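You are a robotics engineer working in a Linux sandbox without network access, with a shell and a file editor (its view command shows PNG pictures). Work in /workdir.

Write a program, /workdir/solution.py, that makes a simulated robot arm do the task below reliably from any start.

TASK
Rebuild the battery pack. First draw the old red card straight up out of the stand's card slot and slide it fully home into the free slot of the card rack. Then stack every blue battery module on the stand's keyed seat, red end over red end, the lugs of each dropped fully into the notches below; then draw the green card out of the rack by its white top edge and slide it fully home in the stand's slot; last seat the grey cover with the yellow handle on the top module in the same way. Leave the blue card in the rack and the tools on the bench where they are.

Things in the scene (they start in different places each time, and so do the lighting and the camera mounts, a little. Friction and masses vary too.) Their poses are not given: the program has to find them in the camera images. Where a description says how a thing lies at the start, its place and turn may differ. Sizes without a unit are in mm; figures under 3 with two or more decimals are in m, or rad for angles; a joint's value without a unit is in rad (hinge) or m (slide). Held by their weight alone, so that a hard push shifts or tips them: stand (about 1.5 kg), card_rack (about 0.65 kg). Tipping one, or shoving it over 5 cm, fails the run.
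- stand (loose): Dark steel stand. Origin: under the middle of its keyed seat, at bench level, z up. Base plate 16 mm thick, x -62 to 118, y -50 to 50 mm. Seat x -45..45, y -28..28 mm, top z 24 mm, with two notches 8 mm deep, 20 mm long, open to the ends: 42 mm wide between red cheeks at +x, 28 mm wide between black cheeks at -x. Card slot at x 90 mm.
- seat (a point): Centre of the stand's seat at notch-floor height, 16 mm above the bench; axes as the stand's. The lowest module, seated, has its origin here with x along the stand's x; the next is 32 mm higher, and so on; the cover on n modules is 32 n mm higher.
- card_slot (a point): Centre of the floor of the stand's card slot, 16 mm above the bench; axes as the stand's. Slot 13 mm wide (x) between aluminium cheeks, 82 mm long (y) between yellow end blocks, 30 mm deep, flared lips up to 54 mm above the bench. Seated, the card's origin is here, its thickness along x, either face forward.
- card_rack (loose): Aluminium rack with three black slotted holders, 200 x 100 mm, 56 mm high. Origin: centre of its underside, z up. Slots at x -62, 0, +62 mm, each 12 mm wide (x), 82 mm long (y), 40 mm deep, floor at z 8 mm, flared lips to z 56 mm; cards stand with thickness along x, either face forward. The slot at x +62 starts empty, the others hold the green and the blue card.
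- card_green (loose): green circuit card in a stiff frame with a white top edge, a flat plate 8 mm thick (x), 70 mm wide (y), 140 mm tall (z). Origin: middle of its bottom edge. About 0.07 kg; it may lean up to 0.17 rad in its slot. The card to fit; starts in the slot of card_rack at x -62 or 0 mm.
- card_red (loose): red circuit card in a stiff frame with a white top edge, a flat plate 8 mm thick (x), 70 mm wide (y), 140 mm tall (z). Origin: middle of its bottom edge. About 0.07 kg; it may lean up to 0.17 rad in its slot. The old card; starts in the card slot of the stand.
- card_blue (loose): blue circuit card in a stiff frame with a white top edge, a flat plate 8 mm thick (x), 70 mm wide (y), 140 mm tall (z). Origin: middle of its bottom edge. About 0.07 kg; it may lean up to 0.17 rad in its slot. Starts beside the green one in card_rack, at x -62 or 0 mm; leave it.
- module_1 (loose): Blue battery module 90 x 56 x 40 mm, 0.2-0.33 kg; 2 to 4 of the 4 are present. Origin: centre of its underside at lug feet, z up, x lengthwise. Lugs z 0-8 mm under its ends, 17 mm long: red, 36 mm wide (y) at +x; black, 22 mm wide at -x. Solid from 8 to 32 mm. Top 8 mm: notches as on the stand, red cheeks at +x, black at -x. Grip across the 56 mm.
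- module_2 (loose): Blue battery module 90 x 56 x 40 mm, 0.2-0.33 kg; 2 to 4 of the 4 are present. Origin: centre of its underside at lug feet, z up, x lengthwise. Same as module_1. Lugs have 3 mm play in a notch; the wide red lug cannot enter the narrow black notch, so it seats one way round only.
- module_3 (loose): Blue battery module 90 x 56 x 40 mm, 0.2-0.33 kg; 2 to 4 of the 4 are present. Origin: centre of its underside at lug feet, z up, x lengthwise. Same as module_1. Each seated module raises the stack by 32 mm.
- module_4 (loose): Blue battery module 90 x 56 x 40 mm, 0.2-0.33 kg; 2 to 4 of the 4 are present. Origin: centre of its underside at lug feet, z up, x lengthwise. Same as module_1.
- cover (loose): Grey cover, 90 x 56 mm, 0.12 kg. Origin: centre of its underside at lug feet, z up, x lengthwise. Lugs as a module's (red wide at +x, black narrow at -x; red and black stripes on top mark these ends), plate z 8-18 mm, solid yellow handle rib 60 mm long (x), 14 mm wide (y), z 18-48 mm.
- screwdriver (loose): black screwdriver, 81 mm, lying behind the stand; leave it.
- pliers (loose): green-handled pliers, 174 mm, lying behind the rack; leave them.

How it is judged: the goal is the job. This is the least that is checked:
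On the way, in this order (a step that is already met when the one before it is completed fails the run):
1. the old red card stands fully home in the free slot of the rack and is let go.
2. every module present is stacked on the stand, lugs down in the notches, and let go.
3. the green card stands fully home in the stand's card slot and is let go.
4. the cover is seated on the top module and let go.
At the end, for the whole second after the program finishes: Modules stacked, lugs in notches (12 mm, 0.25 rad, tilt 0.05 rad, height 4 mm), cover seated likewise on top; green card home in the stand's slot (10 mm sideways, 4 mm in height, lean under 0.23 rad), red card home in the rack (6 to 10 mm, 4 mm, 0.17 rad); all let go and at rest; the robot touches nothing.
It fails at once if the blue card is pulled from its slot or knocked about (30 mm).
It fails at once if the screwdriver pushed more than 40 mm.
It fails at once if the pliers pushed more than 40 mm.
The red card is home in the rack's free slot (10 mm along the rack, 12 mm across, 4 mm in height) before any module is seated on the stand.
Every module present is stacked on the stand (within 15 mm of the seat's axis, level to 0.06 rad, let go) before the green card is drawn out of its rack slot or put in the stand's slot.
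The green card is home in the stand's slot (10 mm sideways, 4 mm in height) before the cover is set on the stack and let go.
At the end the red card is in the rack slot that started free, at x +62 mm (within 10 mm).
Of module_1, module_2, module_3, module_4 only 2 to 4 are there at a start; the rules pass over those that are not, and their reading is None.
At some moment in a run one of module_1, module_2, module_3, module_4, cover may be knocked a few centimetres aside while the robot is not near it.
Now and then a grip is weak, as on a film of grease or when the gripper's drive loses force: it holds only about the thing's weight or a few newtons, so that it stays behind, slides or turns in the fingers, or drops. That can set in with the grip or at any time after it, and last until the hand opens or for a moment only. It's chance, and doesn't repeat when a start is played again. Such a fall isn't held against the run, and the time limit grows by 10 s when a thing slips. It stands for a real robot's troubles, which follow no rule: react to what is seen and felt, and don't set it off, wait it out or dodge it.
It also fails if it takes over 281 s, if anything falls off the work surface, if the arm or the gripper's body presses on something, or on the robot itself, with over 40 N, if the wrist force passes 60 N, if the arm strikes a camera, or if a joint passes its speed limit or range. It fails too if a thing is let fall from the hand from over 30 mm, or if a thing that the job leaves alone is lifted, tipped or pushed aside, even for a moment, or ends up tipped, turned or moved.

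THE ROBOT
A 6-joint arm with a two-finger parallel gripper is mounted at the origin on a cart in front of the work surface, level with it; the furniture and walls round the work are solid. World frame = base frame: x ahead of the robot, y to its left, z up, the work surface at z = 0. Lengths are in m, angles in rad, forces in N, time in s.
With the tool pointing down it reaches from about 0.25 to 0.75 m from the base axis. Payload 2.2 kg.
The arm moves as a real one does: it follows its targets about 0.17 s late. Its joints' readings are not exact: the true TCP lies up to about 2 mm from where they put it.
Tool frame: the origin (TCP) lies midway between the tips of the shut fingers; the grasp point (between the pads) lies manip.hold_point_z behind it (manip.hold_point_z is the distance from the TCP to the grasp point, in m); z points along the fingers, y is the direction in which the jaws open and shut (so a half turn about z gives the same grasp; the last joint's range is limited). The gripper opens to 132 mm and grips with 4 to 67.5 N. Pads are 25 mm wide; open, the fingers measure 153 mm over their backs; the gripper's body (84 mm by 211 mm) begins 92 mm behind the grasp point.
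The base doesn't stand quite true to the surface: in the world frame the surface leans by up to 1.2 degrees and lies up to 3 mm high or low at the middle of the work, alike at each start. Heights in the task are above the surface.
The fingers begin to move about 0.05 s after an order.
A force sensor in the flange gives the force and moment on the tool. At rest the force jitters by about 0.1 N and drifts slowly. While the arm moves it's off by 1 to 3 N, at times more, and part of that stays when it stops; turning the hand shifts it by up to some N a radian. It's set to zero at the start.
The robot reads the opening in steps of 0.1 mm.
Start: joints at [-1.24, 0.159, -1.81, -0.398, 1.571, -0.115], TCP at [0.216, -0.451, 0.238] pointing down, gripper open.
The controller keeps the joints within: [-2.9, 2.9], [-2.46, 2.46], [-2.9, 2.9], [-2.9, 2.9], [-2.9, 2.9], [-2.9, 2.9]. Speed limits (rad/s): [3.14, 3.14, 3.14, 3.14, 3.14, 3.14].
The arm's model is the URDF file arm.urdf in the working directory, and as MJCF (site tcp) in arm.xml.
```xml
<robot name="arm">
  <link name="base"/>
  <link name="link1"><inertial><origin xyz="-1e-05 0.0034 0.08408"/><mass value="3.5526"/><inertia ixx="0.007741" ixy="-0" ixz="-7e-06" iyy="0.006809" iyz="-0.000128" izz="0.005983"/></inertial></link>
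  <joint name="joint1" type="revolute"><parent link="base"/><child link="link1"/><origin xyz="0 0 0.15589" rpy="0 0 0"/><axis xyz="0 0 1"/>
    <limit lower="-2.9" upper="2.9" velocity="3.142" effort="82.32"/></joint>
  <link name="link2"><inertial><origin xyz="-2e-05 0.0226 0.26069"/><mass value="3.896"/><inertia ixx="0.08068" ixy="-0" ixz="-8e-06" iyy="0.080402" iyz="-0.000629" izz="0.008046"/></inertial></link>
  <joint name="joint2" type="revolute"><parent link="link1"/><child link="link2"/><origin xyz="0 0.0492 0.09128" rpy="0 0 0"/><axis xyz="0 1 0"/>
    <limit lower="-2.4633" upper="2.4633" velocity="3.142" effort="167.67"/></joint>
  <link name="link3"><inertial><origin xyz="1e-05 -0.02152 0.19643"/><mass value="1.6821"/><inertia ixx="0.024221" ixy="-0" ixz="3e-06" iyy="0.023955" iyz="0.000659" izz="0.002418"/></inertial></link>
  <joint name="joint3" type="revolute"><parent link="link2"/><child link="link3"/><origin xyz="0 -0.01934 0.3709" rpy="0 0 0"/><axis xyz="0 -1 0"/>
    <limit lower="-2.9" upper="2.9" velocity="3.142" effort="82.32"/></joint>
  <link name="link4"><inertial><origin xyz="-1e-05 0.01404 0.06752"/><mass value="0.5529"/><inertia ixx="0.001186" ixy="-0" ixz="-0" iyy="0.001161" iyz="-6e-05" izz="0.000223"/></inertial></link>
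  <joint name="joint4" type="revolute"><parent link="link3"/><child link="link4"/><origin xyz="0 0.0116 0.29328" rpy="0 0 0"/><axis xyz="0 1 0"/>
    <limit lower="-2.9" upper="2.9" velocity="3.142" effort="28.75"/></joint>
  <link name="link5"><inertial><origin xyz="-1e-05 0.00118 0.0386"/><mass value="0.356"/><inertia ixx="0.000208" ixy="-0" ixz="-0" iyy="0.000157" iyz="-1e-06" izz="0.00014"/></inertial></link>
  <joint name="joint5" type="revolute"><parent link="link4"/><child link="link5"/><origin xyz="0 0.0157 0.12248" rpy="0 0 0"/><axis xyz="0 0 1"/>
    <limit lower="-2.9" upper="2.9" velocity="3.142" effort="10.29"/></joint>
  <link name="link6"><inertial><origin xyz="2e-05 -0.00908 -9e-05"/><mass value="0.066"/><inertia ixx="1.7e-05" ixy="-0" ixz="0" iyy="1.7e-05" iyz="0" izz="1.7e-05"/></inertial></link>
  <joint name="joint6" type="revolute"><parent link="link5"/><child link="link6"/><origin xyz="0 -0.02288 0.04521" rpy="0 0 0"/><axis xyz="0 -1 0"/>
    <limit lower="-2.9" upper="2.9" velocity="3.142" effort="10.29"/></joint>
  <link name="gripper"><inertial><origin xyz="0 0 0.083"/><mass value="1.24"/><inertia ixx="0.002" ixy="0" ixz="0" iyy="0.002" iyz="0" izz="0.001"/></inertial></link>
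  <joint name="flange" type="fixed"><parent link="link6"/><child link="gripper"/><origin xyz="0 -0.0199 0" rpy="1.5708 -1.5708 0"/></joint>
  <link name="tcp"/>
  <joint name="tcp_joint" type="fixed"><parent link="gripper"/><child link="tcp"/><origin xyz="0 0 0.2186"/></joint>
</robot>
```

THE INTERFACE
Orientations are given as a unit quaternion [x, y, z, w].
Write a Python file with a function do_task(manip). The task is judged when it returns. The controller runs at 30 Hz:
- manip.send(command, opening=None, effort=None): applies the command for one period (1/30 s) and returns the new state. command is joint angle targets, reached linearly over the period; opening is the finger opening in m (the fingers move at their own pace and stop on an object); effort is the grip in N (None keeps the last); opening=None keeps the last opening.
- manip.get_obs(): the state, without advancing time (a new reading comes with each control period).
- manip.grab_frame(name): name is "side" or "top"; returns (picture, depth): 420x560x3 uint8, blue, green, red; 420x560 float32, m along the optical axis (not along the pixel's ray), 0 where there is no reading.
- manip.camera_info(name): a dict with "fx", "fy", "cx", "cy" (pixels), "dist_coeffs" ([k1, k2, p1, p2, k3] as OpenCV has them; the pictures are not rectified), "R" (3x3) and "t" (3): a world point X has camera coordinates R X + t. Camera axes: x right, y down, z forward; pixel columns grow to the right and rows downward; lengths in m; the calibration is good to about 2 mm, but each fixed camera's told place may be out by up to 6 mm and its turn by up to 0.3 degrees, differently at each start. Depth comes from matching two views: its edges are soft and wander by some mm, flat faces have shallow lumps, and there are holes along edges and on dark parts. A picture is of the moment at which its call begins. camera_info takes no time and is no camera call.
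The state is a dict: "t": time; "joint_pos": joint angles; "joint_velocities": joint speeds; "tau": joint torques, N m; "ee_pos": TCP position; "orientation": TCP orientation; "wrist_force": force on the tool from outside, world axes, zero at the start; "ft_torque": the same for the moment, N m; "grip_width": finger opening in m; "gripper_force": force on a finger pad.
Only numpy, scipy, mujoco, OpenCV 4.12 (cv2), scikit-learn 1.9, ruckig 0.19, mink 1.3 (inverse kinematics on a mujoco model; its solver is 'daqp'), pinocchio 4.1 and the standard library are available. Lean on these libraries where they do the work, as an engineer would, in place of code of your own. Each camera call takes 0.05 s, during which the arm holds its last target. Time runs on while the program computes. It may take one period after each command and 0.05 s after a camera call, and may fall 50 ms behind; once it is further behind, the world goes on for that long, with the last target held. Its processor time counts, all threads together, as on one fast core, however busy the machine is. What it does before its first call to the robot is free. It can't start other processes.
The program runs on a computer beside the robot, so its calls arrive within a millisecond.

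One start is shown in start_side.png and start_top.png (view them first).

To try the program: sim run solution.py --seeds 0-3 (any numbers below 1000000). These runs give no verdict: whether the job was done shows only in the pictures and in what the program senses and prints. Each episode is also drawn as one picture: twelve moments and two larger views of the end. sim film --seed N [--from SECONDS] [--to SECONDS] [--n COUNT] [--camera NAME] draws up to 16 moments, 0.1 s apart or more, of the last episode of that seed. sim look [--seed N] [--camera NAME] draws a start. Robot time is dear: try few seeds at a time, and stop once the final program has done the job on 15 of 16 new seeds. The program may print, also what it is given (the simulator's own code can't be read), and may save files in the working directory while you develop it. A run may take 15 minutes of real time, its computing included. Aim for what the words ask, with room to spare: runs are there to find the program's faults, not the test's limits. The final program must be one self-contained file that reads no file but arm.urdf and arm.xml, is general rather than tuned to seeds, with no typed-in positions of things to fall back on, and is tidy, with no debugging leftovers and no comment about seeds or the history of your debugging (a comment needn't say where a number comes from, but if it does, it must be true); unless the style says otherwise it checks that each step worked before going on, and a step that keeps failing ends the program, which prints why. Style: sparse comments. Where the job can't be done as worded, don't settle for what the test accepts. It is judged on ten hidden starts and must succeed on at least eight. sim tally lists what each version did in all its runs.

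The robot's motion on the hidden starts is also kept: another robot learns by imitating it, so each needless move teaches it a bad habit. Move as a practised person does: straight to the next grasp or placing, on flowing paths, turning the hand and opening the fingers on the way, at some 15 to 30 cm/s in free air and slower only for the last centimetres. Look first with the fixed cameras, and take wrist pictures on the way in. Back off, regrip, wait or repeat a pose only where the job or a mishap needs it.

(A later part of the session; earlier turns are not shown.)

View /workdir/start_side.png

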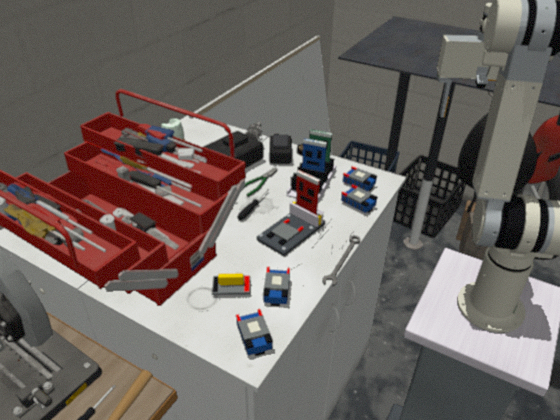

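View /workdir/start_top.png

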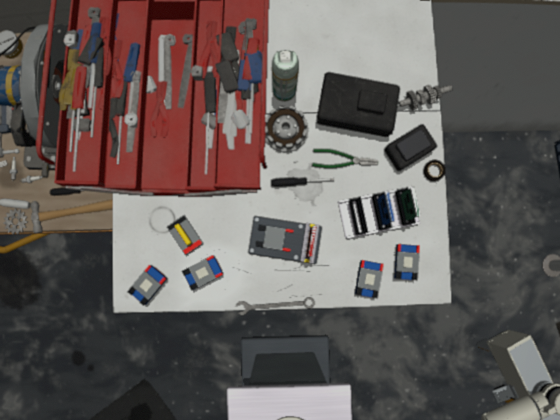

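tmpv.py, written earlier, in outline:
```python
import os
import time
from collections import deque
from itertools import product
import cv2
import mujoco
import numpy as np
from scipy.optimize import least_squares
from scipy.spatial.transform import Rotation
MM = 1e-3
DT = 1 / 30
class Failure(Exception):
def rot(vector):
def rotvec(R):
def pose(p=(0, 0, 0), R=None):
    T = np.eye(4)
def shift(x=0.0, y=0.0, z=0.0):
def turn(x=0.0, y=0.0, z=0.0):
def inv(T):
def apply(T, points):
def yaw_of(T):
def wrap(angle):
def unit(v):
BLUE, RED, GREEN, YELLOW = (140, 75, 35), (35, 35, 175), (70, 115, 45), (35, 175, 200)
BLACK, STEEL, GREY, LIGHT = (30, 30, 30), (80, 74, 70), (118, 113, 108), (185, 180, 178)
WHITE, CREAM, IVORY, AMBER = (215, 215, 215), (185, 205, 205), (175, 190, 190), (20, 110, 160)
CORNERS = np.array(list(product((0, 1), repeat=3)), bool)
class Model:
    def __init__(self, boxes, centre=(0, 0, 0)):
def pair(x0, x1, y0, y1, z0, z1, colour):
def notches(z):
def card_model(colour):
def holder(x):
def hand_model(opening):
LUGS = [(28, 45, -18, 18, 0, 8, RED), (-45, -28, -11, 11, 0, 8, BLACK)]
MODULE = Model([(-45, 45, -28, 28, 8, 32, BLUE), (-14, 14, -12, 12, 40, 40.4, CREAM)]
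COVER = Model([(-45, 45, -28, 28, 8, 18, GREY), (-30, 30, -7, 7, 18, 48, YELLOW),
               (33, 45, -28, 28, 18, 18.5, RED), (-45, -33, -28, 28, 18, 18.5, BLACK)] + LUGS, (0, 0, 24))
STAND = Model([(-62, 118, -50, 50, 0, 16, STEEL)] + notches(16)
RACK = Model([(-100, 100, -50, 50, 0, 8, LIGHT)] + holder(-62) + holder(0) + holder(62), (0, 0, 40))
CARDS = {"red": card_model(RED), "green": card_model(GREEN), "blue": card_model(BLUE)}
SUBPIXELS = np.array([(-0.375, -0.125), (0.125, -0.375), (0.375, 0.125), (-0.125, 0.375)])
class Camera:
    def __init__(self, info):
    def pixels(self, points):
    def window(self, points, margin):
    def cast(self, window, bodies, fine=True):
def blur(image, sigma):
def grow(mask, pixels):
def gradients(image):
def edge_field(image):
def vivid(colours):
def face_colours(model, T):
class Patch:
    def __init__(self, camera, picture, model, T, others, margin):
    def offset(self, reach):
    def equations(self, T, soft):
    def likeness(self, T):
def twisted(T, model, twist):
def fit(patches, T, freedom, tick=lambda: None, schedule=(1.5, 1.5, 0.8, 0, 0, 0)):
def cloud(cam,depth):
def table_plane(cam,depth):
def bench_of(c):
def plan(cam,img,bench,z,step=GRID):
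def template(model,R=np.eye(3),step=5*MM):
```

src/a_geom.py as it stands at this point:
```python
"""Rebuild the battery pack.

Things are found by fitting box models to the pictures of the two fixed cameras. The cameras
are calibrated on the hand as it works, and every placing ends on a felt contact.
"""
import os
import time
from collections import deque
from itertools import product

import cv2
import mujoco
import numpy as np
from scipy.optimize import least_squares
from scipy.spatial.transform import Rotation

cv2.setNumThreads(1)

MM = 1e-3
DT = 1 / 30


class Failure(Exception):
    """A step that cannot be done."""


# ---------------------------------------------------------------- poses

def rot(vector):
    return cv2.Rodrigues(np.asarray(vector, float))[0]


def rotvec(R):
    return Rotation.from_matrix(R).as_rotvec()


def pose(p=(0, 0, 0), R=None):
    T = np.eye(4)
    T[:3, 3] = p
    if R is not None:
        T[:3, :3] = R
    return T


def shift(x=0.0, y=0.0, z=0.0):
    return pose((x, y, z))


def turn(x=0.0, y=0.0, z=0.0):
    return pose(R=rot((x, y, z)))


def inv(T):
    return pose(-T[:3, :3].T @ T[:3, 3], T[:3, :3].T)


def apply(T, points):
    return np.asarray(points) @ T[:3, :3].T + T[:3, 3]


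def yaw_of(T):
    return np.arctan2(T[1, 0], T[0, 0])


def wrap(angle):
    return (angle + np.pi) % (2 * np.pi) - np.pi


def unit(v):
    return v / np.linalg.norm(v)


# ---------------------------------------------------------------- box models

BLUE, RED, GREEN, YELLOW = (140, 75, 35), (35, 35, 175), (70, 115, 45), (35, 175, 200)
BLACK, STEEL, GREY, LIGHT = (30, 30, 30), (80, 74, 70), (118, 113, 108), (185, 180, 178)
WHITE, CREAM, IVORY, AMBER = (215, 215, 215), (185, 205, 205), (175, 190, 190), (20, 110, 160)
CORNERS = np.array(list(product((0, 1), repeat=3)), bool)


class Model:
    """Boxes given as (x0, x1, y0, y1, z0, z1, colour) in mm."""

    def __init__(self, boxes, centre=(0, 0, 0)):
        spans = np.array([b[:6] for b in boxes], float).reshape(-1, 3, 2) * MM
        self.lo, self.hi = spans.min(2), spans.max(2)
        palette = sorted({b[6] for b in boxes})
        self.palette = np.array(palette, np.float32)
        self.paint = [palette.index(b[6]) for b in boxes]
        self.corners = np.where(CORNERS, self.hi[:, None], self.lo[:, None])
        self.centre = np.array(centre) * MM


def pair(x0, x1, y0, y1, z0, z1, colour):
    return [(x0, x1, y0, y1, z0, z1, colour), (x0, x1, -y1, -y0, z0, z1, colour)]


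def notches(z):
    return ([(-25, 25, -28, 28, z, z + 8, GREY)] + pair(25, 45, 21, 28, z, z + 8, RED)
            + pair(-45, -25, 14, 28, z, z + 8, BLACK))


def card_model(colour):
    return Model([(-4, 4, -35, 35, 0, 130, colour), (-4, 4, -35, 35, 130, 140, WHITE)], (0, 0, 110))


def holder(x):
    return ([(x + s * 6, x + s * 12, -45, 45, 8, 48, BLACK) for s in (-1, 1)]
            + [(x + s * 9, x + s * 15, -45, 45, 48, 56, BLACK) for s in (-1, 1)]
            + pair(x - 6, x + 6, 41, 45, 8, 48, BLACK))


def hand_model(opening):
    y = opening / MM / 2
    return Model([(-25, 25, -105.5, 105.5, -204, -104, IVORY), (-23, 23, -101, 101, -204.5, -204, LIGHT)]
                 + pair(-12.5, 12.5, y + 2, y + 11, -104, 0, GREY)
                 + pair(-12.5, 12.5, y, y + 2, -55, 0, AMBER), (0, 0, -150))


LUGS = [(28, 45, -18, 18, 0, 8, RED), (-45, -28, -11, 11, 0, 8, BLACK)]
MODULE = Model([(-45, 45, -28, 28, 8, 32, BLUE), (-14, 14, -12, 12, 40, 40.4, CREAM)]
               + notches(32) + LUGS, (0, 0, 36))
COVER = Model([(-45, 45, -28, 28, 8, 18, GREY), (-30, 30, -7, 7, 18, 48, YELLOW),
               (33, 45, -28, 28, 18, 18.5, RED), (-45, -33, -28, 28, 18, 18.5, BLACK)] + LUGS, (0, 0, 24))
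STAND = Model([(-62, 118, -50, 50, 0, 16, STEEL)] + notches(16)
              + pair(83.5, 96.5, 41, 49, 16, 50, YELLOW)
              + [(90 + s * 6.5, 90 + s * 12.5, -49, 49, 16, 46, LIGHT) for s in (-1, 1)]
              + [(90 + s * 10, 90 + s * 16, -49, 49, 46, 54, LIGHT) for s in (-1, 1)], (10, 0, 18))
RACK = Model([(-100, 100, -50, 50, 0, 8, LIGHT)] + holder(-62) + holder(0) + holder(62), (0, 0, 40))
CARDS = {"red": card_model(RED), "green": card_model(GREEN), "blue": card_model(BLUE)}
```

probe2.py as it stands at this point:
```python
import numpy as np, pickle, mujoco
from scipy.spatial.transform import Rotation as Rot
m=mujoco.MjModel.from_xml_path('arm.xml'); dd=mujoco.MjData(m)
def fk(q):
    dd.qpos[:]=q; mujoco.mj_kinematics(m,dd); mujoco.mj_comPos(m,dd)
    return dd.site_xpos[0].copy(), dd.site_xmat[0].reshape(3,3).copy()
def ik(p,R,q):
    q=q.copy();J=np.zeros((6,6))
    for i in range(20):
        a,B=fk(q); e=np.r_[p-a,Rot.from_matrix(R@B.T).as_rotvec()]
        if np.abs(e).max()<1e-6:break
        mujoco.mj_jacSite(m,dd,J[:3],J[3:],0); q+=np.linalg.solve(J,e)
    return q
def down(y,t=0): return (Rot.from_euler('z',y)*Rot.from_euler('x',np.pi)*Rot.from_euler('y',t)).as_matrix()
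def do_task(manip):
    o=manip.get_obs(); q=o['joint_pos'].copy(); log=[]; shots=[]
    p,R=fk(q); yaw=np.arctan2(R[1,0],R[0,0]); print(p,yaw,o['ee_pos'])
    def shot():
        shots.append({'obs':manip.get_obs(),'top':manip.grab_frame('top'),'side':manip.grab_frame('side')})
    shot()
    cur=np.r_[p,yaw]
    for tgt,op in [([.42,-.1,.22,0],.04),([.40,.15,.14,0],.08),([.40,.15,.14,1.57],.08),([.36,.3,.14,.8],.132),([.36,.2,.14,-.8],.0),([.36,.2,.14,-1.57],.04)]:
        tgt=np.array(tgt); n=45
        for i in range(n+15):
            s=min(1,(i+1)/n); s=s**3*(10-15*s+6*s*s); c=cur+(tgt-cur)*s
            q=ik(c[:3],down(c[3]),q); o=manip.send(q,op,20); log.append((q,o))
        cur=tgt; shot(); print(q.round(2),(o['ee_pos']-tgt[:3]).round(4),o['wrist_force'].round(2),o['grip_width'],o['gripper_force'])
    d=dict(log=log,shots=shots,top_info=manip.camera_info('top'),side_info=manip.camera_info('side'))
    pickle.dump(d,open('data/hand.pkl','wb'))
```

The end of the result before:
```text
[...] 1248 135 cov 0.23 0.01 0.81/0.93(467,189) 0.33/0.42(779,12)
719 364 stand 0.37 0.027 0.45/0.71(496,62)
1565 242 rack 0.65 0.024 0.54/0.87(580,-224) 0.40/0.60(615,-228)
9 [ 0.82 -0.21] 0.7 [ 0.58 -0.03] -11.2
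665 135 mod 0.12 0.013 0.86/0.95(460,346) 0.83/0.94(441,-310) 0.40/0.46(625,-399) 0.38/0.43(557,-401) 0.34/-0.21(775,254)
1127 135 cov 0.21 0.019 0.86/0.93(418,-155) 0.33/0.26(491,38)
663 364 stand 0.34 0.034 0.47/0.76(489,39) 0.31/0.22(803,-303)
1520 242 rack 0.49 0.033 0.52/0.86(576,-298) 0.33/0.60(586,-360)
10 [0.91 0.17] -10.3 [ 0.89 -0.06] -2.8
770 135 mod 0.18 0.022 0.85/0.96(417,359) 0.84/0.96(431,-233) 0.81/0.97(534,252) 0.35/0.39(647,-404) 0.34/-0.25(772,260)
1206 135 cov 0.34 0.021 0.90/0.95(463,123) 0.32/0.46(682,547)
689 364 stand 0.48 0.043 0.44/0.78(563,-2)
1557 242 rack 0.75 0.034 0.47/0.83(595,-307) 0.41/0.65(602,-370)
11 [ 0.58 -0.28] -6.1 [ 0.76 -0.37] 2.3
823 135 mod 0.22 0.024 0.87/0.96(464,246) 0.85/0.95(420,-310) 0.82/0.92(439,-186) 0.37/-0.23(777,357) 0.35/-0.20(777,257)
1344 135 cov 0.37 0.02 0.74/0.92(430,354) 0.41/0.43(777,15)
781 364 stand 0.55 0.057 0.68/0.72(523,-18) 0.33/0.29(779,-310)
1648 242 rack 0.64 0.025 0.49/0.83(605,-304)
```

```bash
cd /workdir; cat > t2.py <<'E'
from tmpv import *
import pickle
res=pickle.load(open('data/res.pkl','rb'))
D={s:pickle.load(open(f'data/s{s}.pkl','rb')) for s in res}
def avg(name,z,xr,yr,f=6):
    x,y=np.meshgrid(np.arange(*xr,1/f),np.arange(yr[1],yr[0],-1/f));acc=[]
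    for s in res:
        cam=Camera(D[s]['top_info']);img=D[s]['top'][0][0]
        for sc,T in res[s][name][:4 if name=='mod' else 1]:
            if name=='mod' and sc<.6: continue
            if name=='rack' and T[1,0]<0: T=T@turn(z=np.pi)
            uv=cam.pixels(apply(T,np.dstack([x,y,x*0+z])*MM)).astype(np.float32)
            acc.append(cv2.remap(img,uv,None,cv2.INTER_CUBIC))
    im=np.clip(np.mean(acc,0)*1.2,0,255).astype(np.uint8)
    for a in range(xr[0],xr[1],10):
        for b in range(yr[0],yr[1],10): cv2.circle(im,((a-xr[0])*f,(yr[1]-b)*f),3 if a==0 or b==0 else 1,(0,255,0),-1)
    return im
a=np.hstack([avg('mod',40,(-60,60),(-40,40)),avg('cov',18,(-60,60),(-40,40))])
b=np.hstack([avg('stand',16,(-80,130),(-60,60),4),avg('stand',50,(-20,130),(-60,60),4)])
c=avg('rack',52,(-120,120),(-60,60))
cv2.imwrite('a.png',np.vstack([a,b,c]))
ims=[]
for s in (0,2,3,5,8,11):
    im=np.mean([x[0] for x in D[s]['side']],0).astype(np.uint8)
    ims.append(cv2.resize(im[115:245,260:360],None,fx=6,fy=6,interpolation=cv2.INTER_CUBIC))
cv2.imwrite('b.png',np.vstack([np.hstack(ims[:3]),np.hstack(ims[3:])]))
E
python t2.py
```

View /workdir/a.png

View /workdir/b.png

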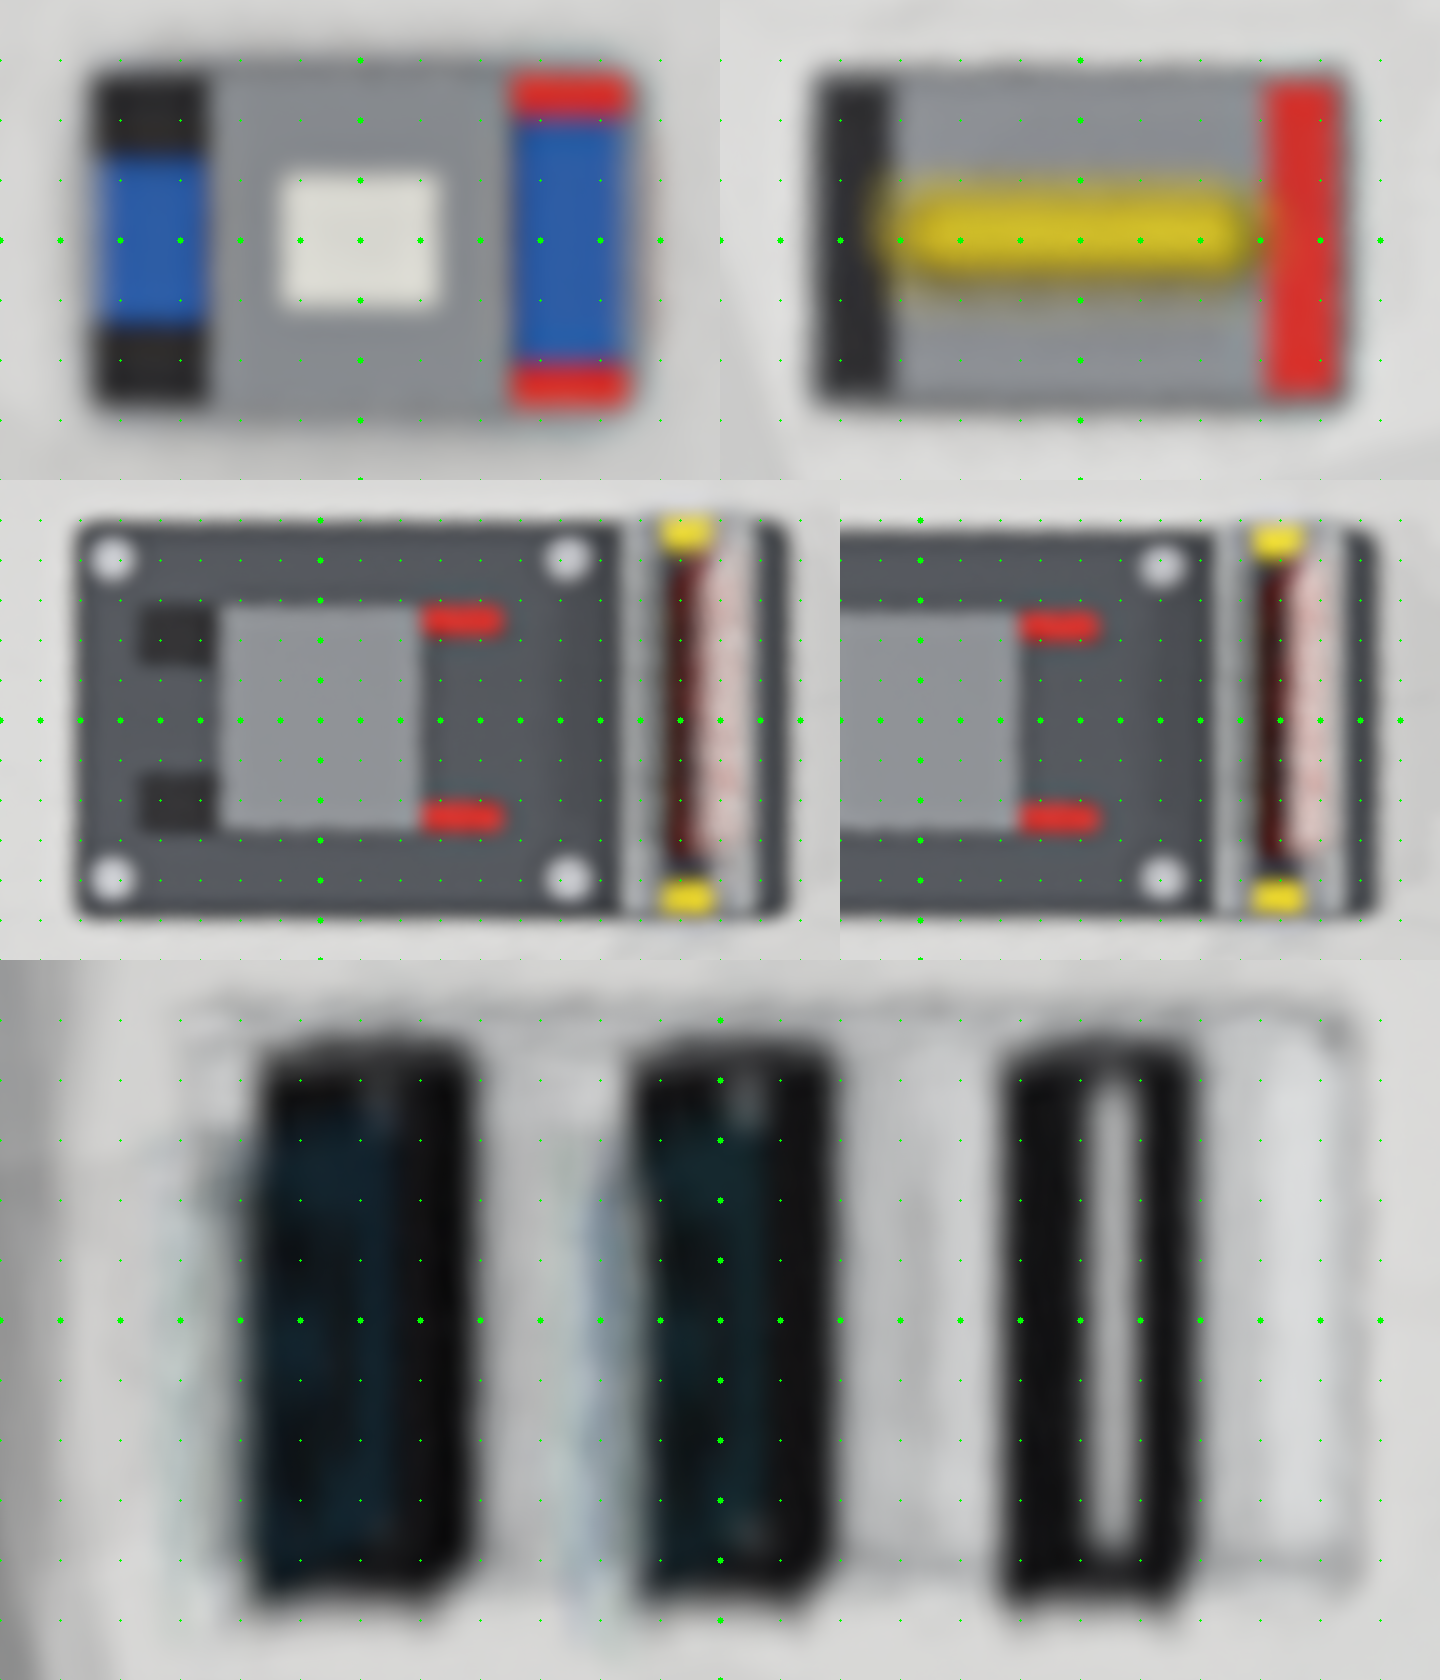

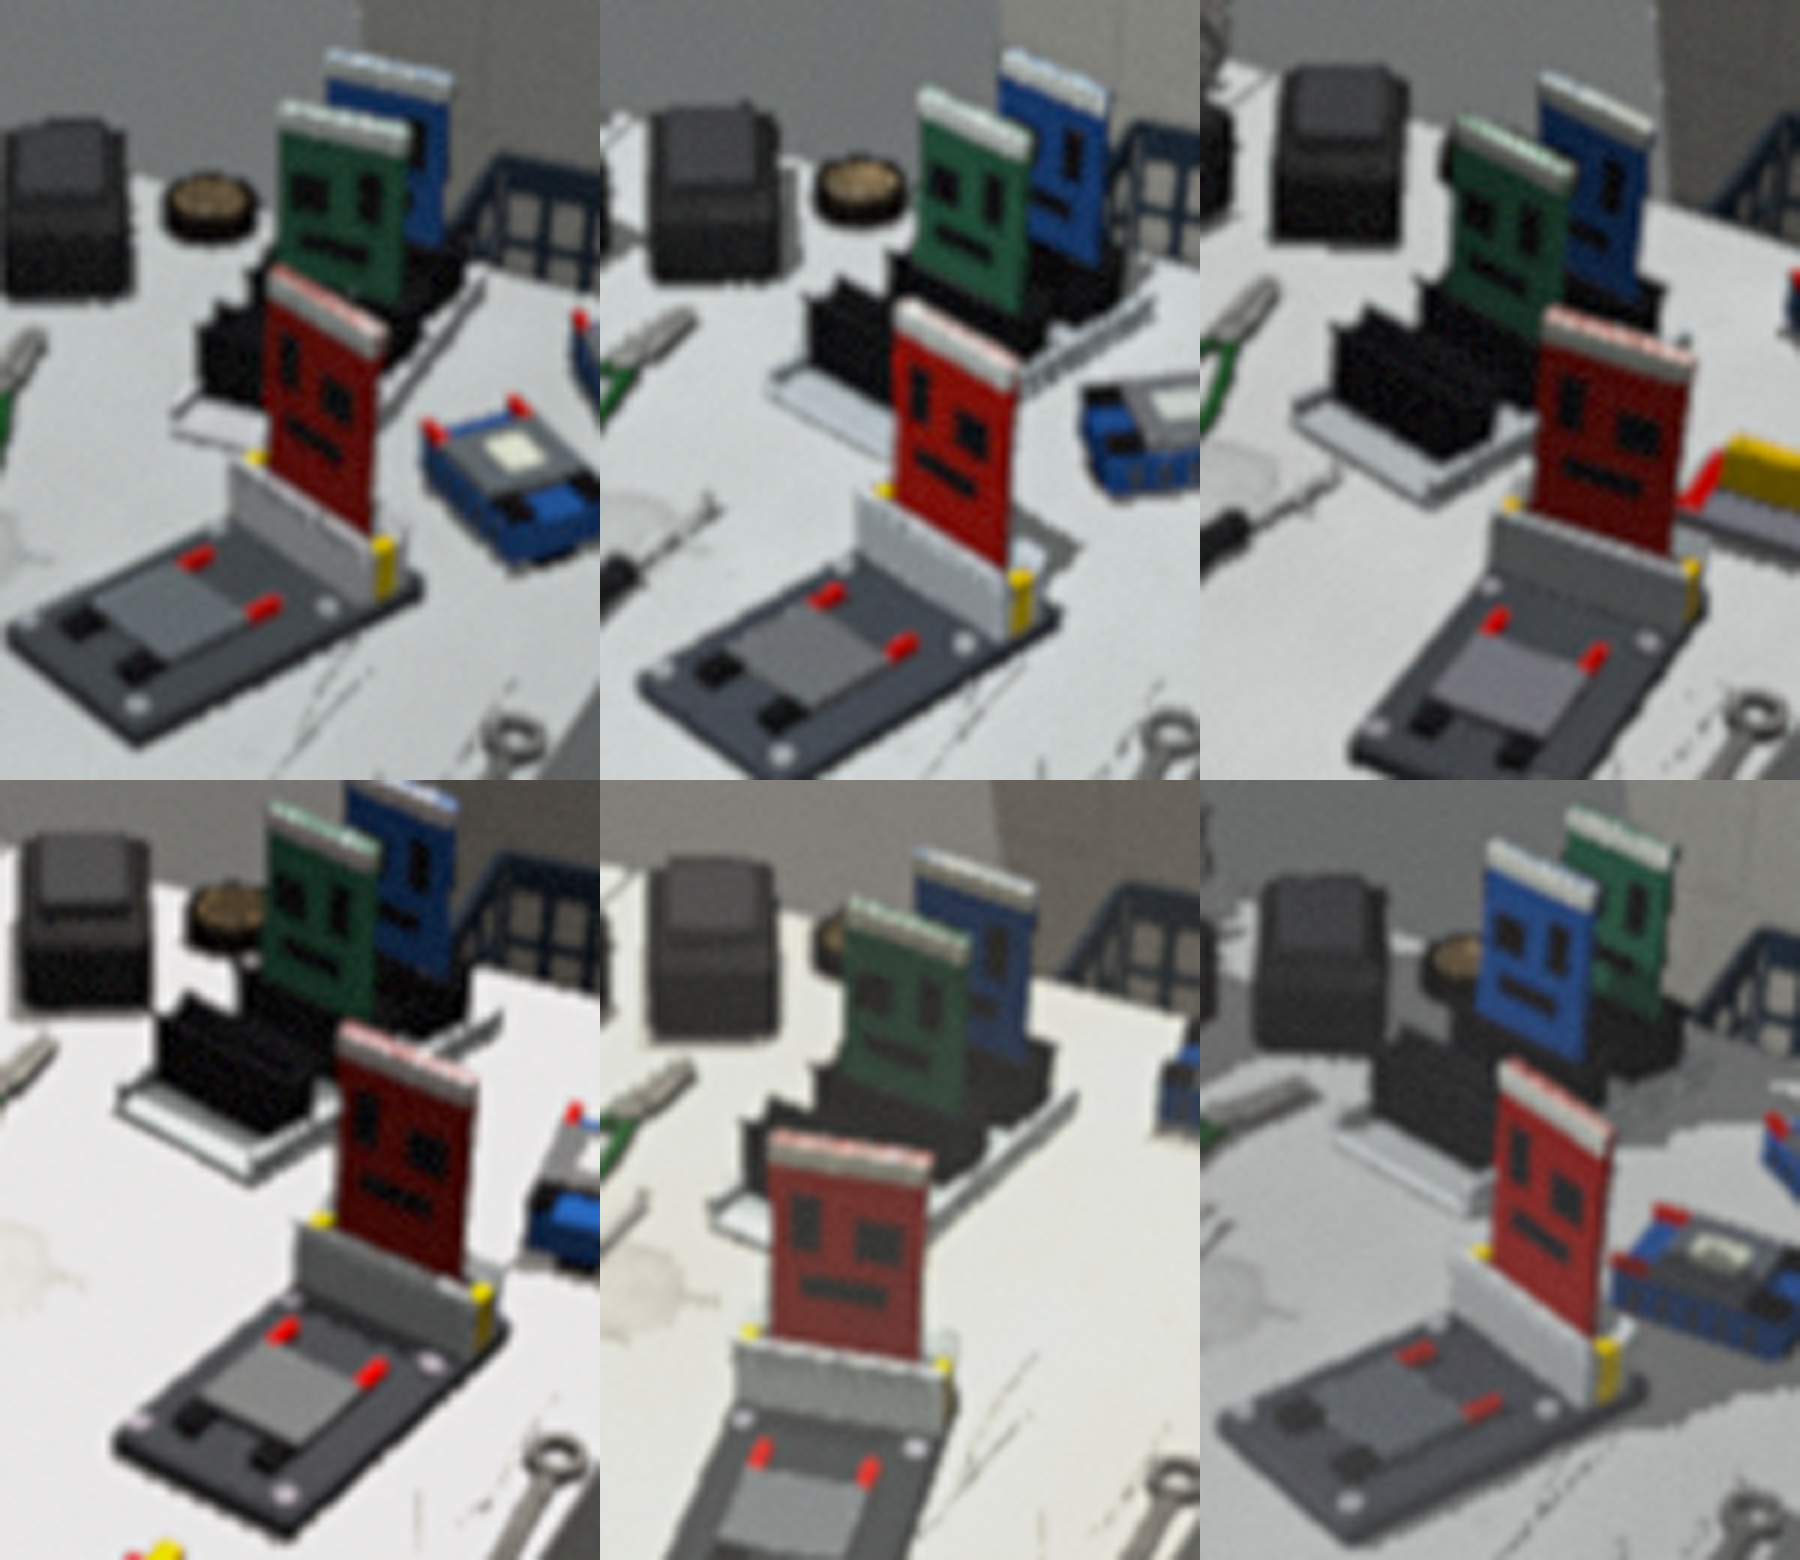

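```bash
cd /workdir; python - <<'E'
import re
s=open('src/a_geom.py').read()
s=s.replace("(-14, 14, -12, 12, 40, 40.4, CREAM)","(-13, 13, -11, 11, 40, 40.4, CREAM)")
s=s.replace("(33, 45, -28, 28, 18, 18.5, RED), (-45, -33, -28, 28, 18, 18.5, BLACK)","(31, 43, -26, 26, 18, 18.5, RED), (-43, -31, -26, 26, 18, 18.5, BLACK)")
s=s.replace("+ pair(83.5, 96.5, 41, 49, 16, 50, YELLOW)","+ pair(83.5, 96.5, 41, 49, 16, 52, YELLOW)\n              + pair(-56.5, -47.5, 35.5, 44.5, 16, 17, WHITE) + pair(57.5, 66.5, 35.5, 44.5, 16, 17, WHITE)")
s=s.replace("(x + s * 9, x + s * 15, -45, 45, 48, 56, BLACK)","(x + s * 9, x + s * 16, -46, 46, 48, 56, BLACK)").replace("-45, 45, 8, 48","-46, 46, 8, 48").replace("41, 45, 8, 48","41, 46, 8, 48")
open('src/a_geom.py','w').write(s)
E
cat src/a_geom.py src/b_vision.py src/c_tmp.py > tmpv.py; cat > t3.py <<'E'
from tmpv import *
import pickle
from scipy.optimize import minimize_scalar
d=pickle.load(open('data/hand.pkl','rb'))
cams={n:Camera(d[n+'_info']) for n in('top','side')}
m=mujoco.MjModel.from_xml_path('arm.xml');dd=mujoco.MjData(m)
def links(q):
    dd.qpos[:]=q;mujoco.mj_kinematics(m,dd)
    T=lambda n:pose(dd.body(n).xpos,dd.body(n).xmat.reshape(3,3))
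    return [(Model([(-30,30,-30,30,-75,14,IVORY)]),T('gripper')),(Model([(-32,32,-20,50,-35,150,IVORY)]),T('link4')),(Model([(-30,30,-30,30,0,60,IVORY)]),T('link5')),
      (Model([(-45,45,-65,25,-60,320,IVORY)]),T('link3')),(Model([(-55,55,-25,75,-60,420,IVORY)]),T('link2')),
      (Model([(-62,-25,-18,22,85,135,IVORY)]),T('gripper'))]
P=dict(w=25,l=105.5,top=-204,bot=-104,w2=23,l2=101,ft=11,fw=12.5,pad=-55,tip=0,pt=2)
def hm(P,op):
    y=op*500
    return Model([(-P['w'],P['w'],-P['l'],P['l'],P['top'],P['bot'],IVORY),(-P['w2'],P['w2'],-P['l2'],P['l2'],P['top']-.3,P['top'],LIGHT)]
      +pair(-P['fw'],P['fw'],y+P['pt'],y+P['ft'],P['bot'],P['tip'],GREY)+pair(-12.5,12.5,y,y+P['pt'],P['pad'],P['tip'],AMBER),(0,0,-150))
def cost(p,model,T,show=False):
    label,_=p.camera.cast(p.window,[(model,T)]);cover=(label>0).mean(0,dtype=np.float32)
    if not hasattr(p,'used'):
        p.used=grow(cover>0,3)&p.clear;o=(~grow(cover>0,2)).astype(np.float32);p.ground=blur(p.image*o[...,None],1.8)/(blur(o,1.8)[...,None]+1e-6)
    faces=np.flatnonzero(np.bincount(label.ravel())[1:])+1
    sh=blur(np.dstack([(label==f).mean(0,dtype=np.float32) for f in faces]),.7);rest=blur(p.ground*(1-cover)[...,None],.7)
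    A=sh[p.used];c=np.linalg.solve(A.T@A+.05*np.eye(len(faces)),A.T@(p.image-rest)[p.used]);dr=rest+sh@c
    if show: return np.hstack([p.image,dr*p.clear[...,None],np.clip(128+2*(p.image-dr)*p.used[...,None],0,255)])
    return np.log1p(((p.image-dr)[p.used]**2).sum(1)/600).sum()
V=[]
for k,s in enumerate(d['shots']):
    o=s['obs'];T=pose(o['ee_pos'],Rotation.from_quat(o['orientation']).as_matrix())
    for n,cam in cams.items():
        M=hm(P,o['grip_width']);oth=links(o['joint_pos'])
        p=Patch(cam,s[n][0],M,T,oth,7);off=p.offset(7)
        z=apply(inv(cam.T)@T,M.centre)[2];T1=pose(cam.T[:3,:2]@off*z/cam.K[0,0])@T
        fr=np.c_[cam.T[:3,:2].T@T[:3,:3]*.005,np.zeros((2,3))]
        V.append([n,k,s[n][0],T,T1,fr,o['grip_width'],oth,None])
for it in range(3):
    for v in V:
        n,k,img,T,T1,fr,op,oth,_=v;t=time.process_time()
        v[8]=p=Patch(cams[n],img,hm(P,op),T1,oth,3);v[4]=fit([p],T1,fr)
        if it!=1:print(n,k,((v[4]-T)[:3,3]@cams[n].T[:3,:2]*1e3).round(1),round(p.seen,2),round(time.process_time()-t,3))
    if it==2:break
    for key in P:
        xs=P[key]+np.linspace(-3,3,13)*(3 if key=='pad' else 1)
        cs=[sum(cost(v[8],hm({**P,key:x},v[6]),v[4]) for v in V[2:]) for x in xs];P[key]=float(xs[np.argmin(cs)])
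    print(P)
ims=[cv2.resize(cost(v[8],hm(P,v[6]),v[4],True).clip(0,255).astype(np.uint8),None,fx=2.2,fy=2.2,interpolation=cv2.INTER_CUBIC) for v in V]
W=np.zeros((1900,2000,3),np.uint8);y=[0,0]
for i,im in enumerate(ims[:12]):
    c=i%2;im=im[:1900-y[c],:1000];W[y[c]:y[c]+im.shape[0],c*1000:c*1000+im.shape[1]]=im;y[c]+=im.shape[0]
cv2.imwrite('a.png',W)
E
OMP_NUM_THREADS=1 python t3.py
```

View /workdir/a.png

```text
top 0 [6.4 0.7] 0.62 0.037
side 0 [ 1.  -5.2] 0.43 0.052
top 1 [2.1 1.1] 0.58 0.033
side 1 [ 0.3 -4.3] 0.73 0.042
top 2 [-2.  -2.7] 0.6 0.03
side 2 [ 0.2 -3.9] 0.67 0.06
top 3 [-1.3 -4. ] 0.35 0.026
side 3 [ 0.4 -3.9] 0.86 0.09
top 4 [-3.9 -3.2] 0.54 0.062
side 4 [ 0.2 -4.3] 0.73 0.048
top 5 [-3.  -2.4] 0.51 0.039
side 5 [ 0.4 -4.8] 0.71 0.06
top 6 [-2.8 -3. ] 0.36 0.02
side 6 [ 0.8 -4.1] 0.78 0.069
{'w': 25.5, 'l': 106.0, 'top': -203.5, 'bot': -106.0, 'w2': 23.5, 'l2': 100.5, 'ft': 11.0, 'fw': 12.0, 'pad': -46.0, 'tip': 3.0, 'pt': 2.5}
{'w': 25.5, 'l': 106.0, 'top': -203.5, 'bot': -106.5, 'w2': 26.0, 'l2': 101.0, 'ft': 11.0, 'fw': 12.0, 'pad': -46.0, 'tip': 6.0, 'pt': 3.0}
top 0 [6.6 1.1] 0.62 0.03
side 0 [ 0.8 -4.9] 0.44 0.037
top 1 [1.8 2.6] 0.58 0.032
side 1 [ 0.3 -4.3] 0.73 0.045
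top 2 [-2.3 -3. ] 0.61 0.027
side 2 [ 0.4 -3.8] 0.68 0.053
top 3 [-2.2 -4.5] 0.37 0.027
side 3 [ 0.3 -3.7] 0.85 0.073
top 4 [-4.3 -3.3] 0.54 0.05
side 4 [-0.1 -4.3] 0.73 0.068
top 5 [-3.5 -2.6] 0.51 0.053
side 5 [ 0.6 -3.6] 0.71 0.068
top 6 [-3.4 -2.6] 0.37 0.034
side 6 [ 0.6 -3.8] 0.78 0.084
```

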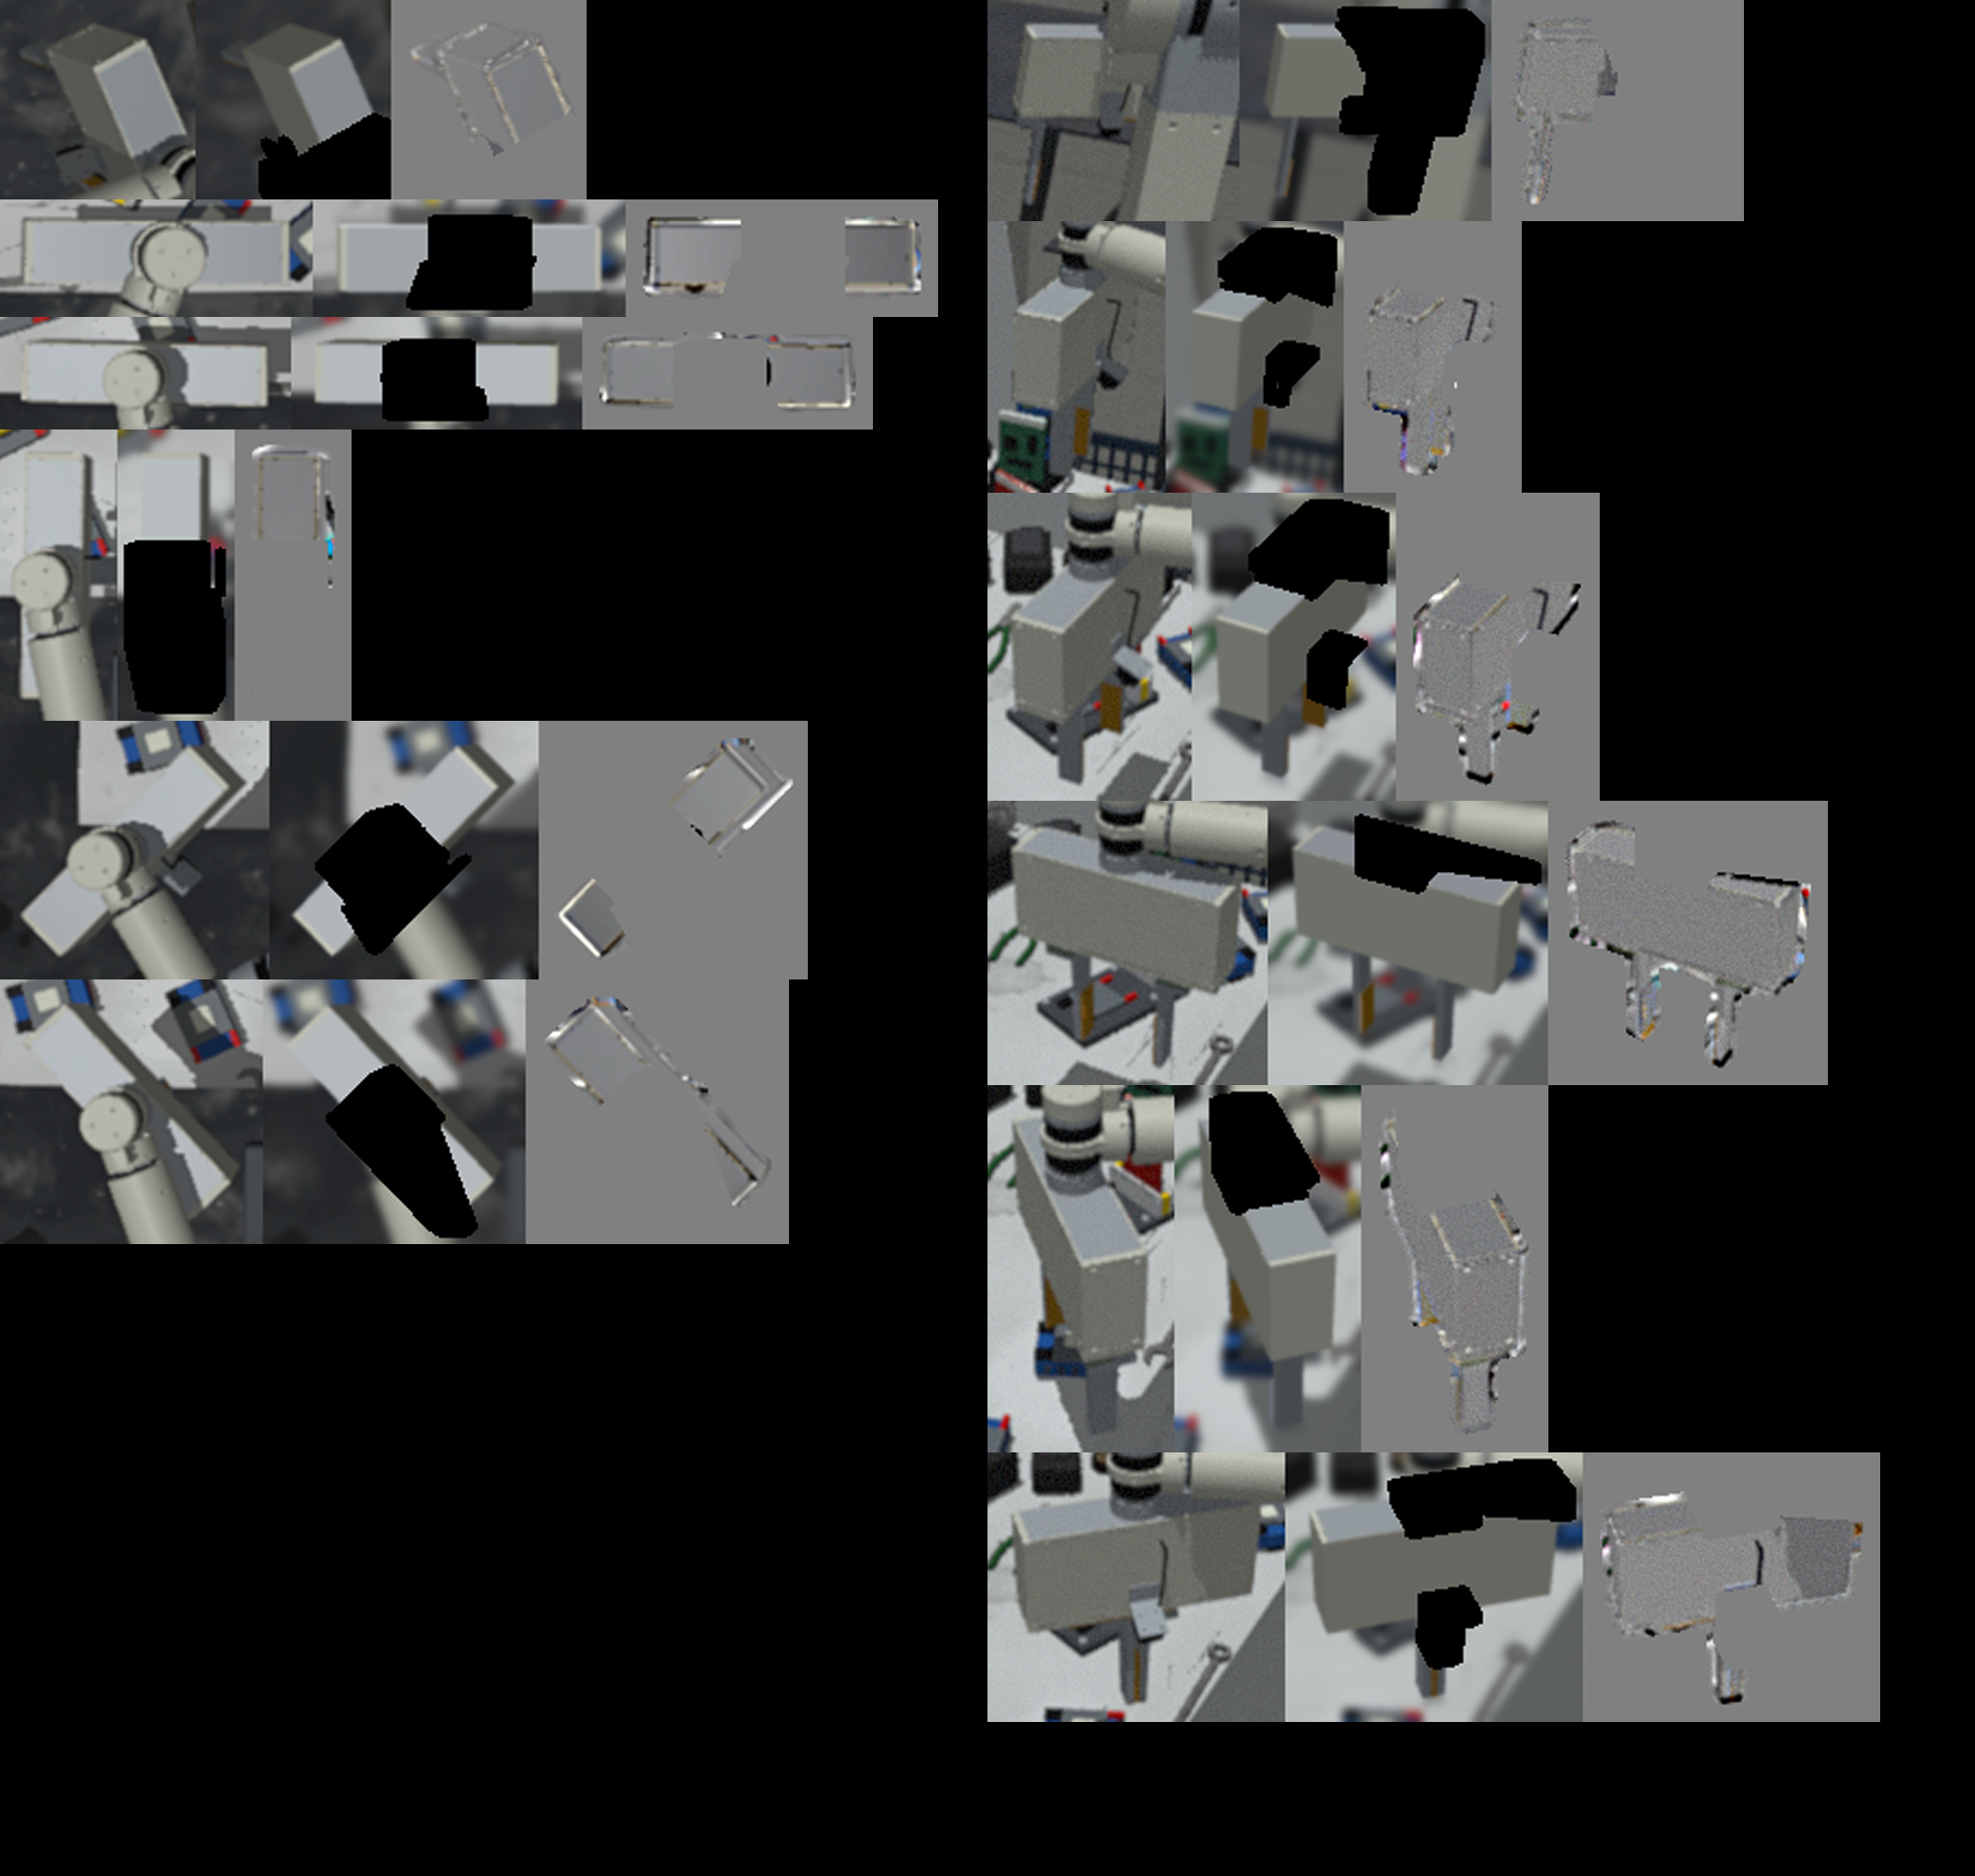

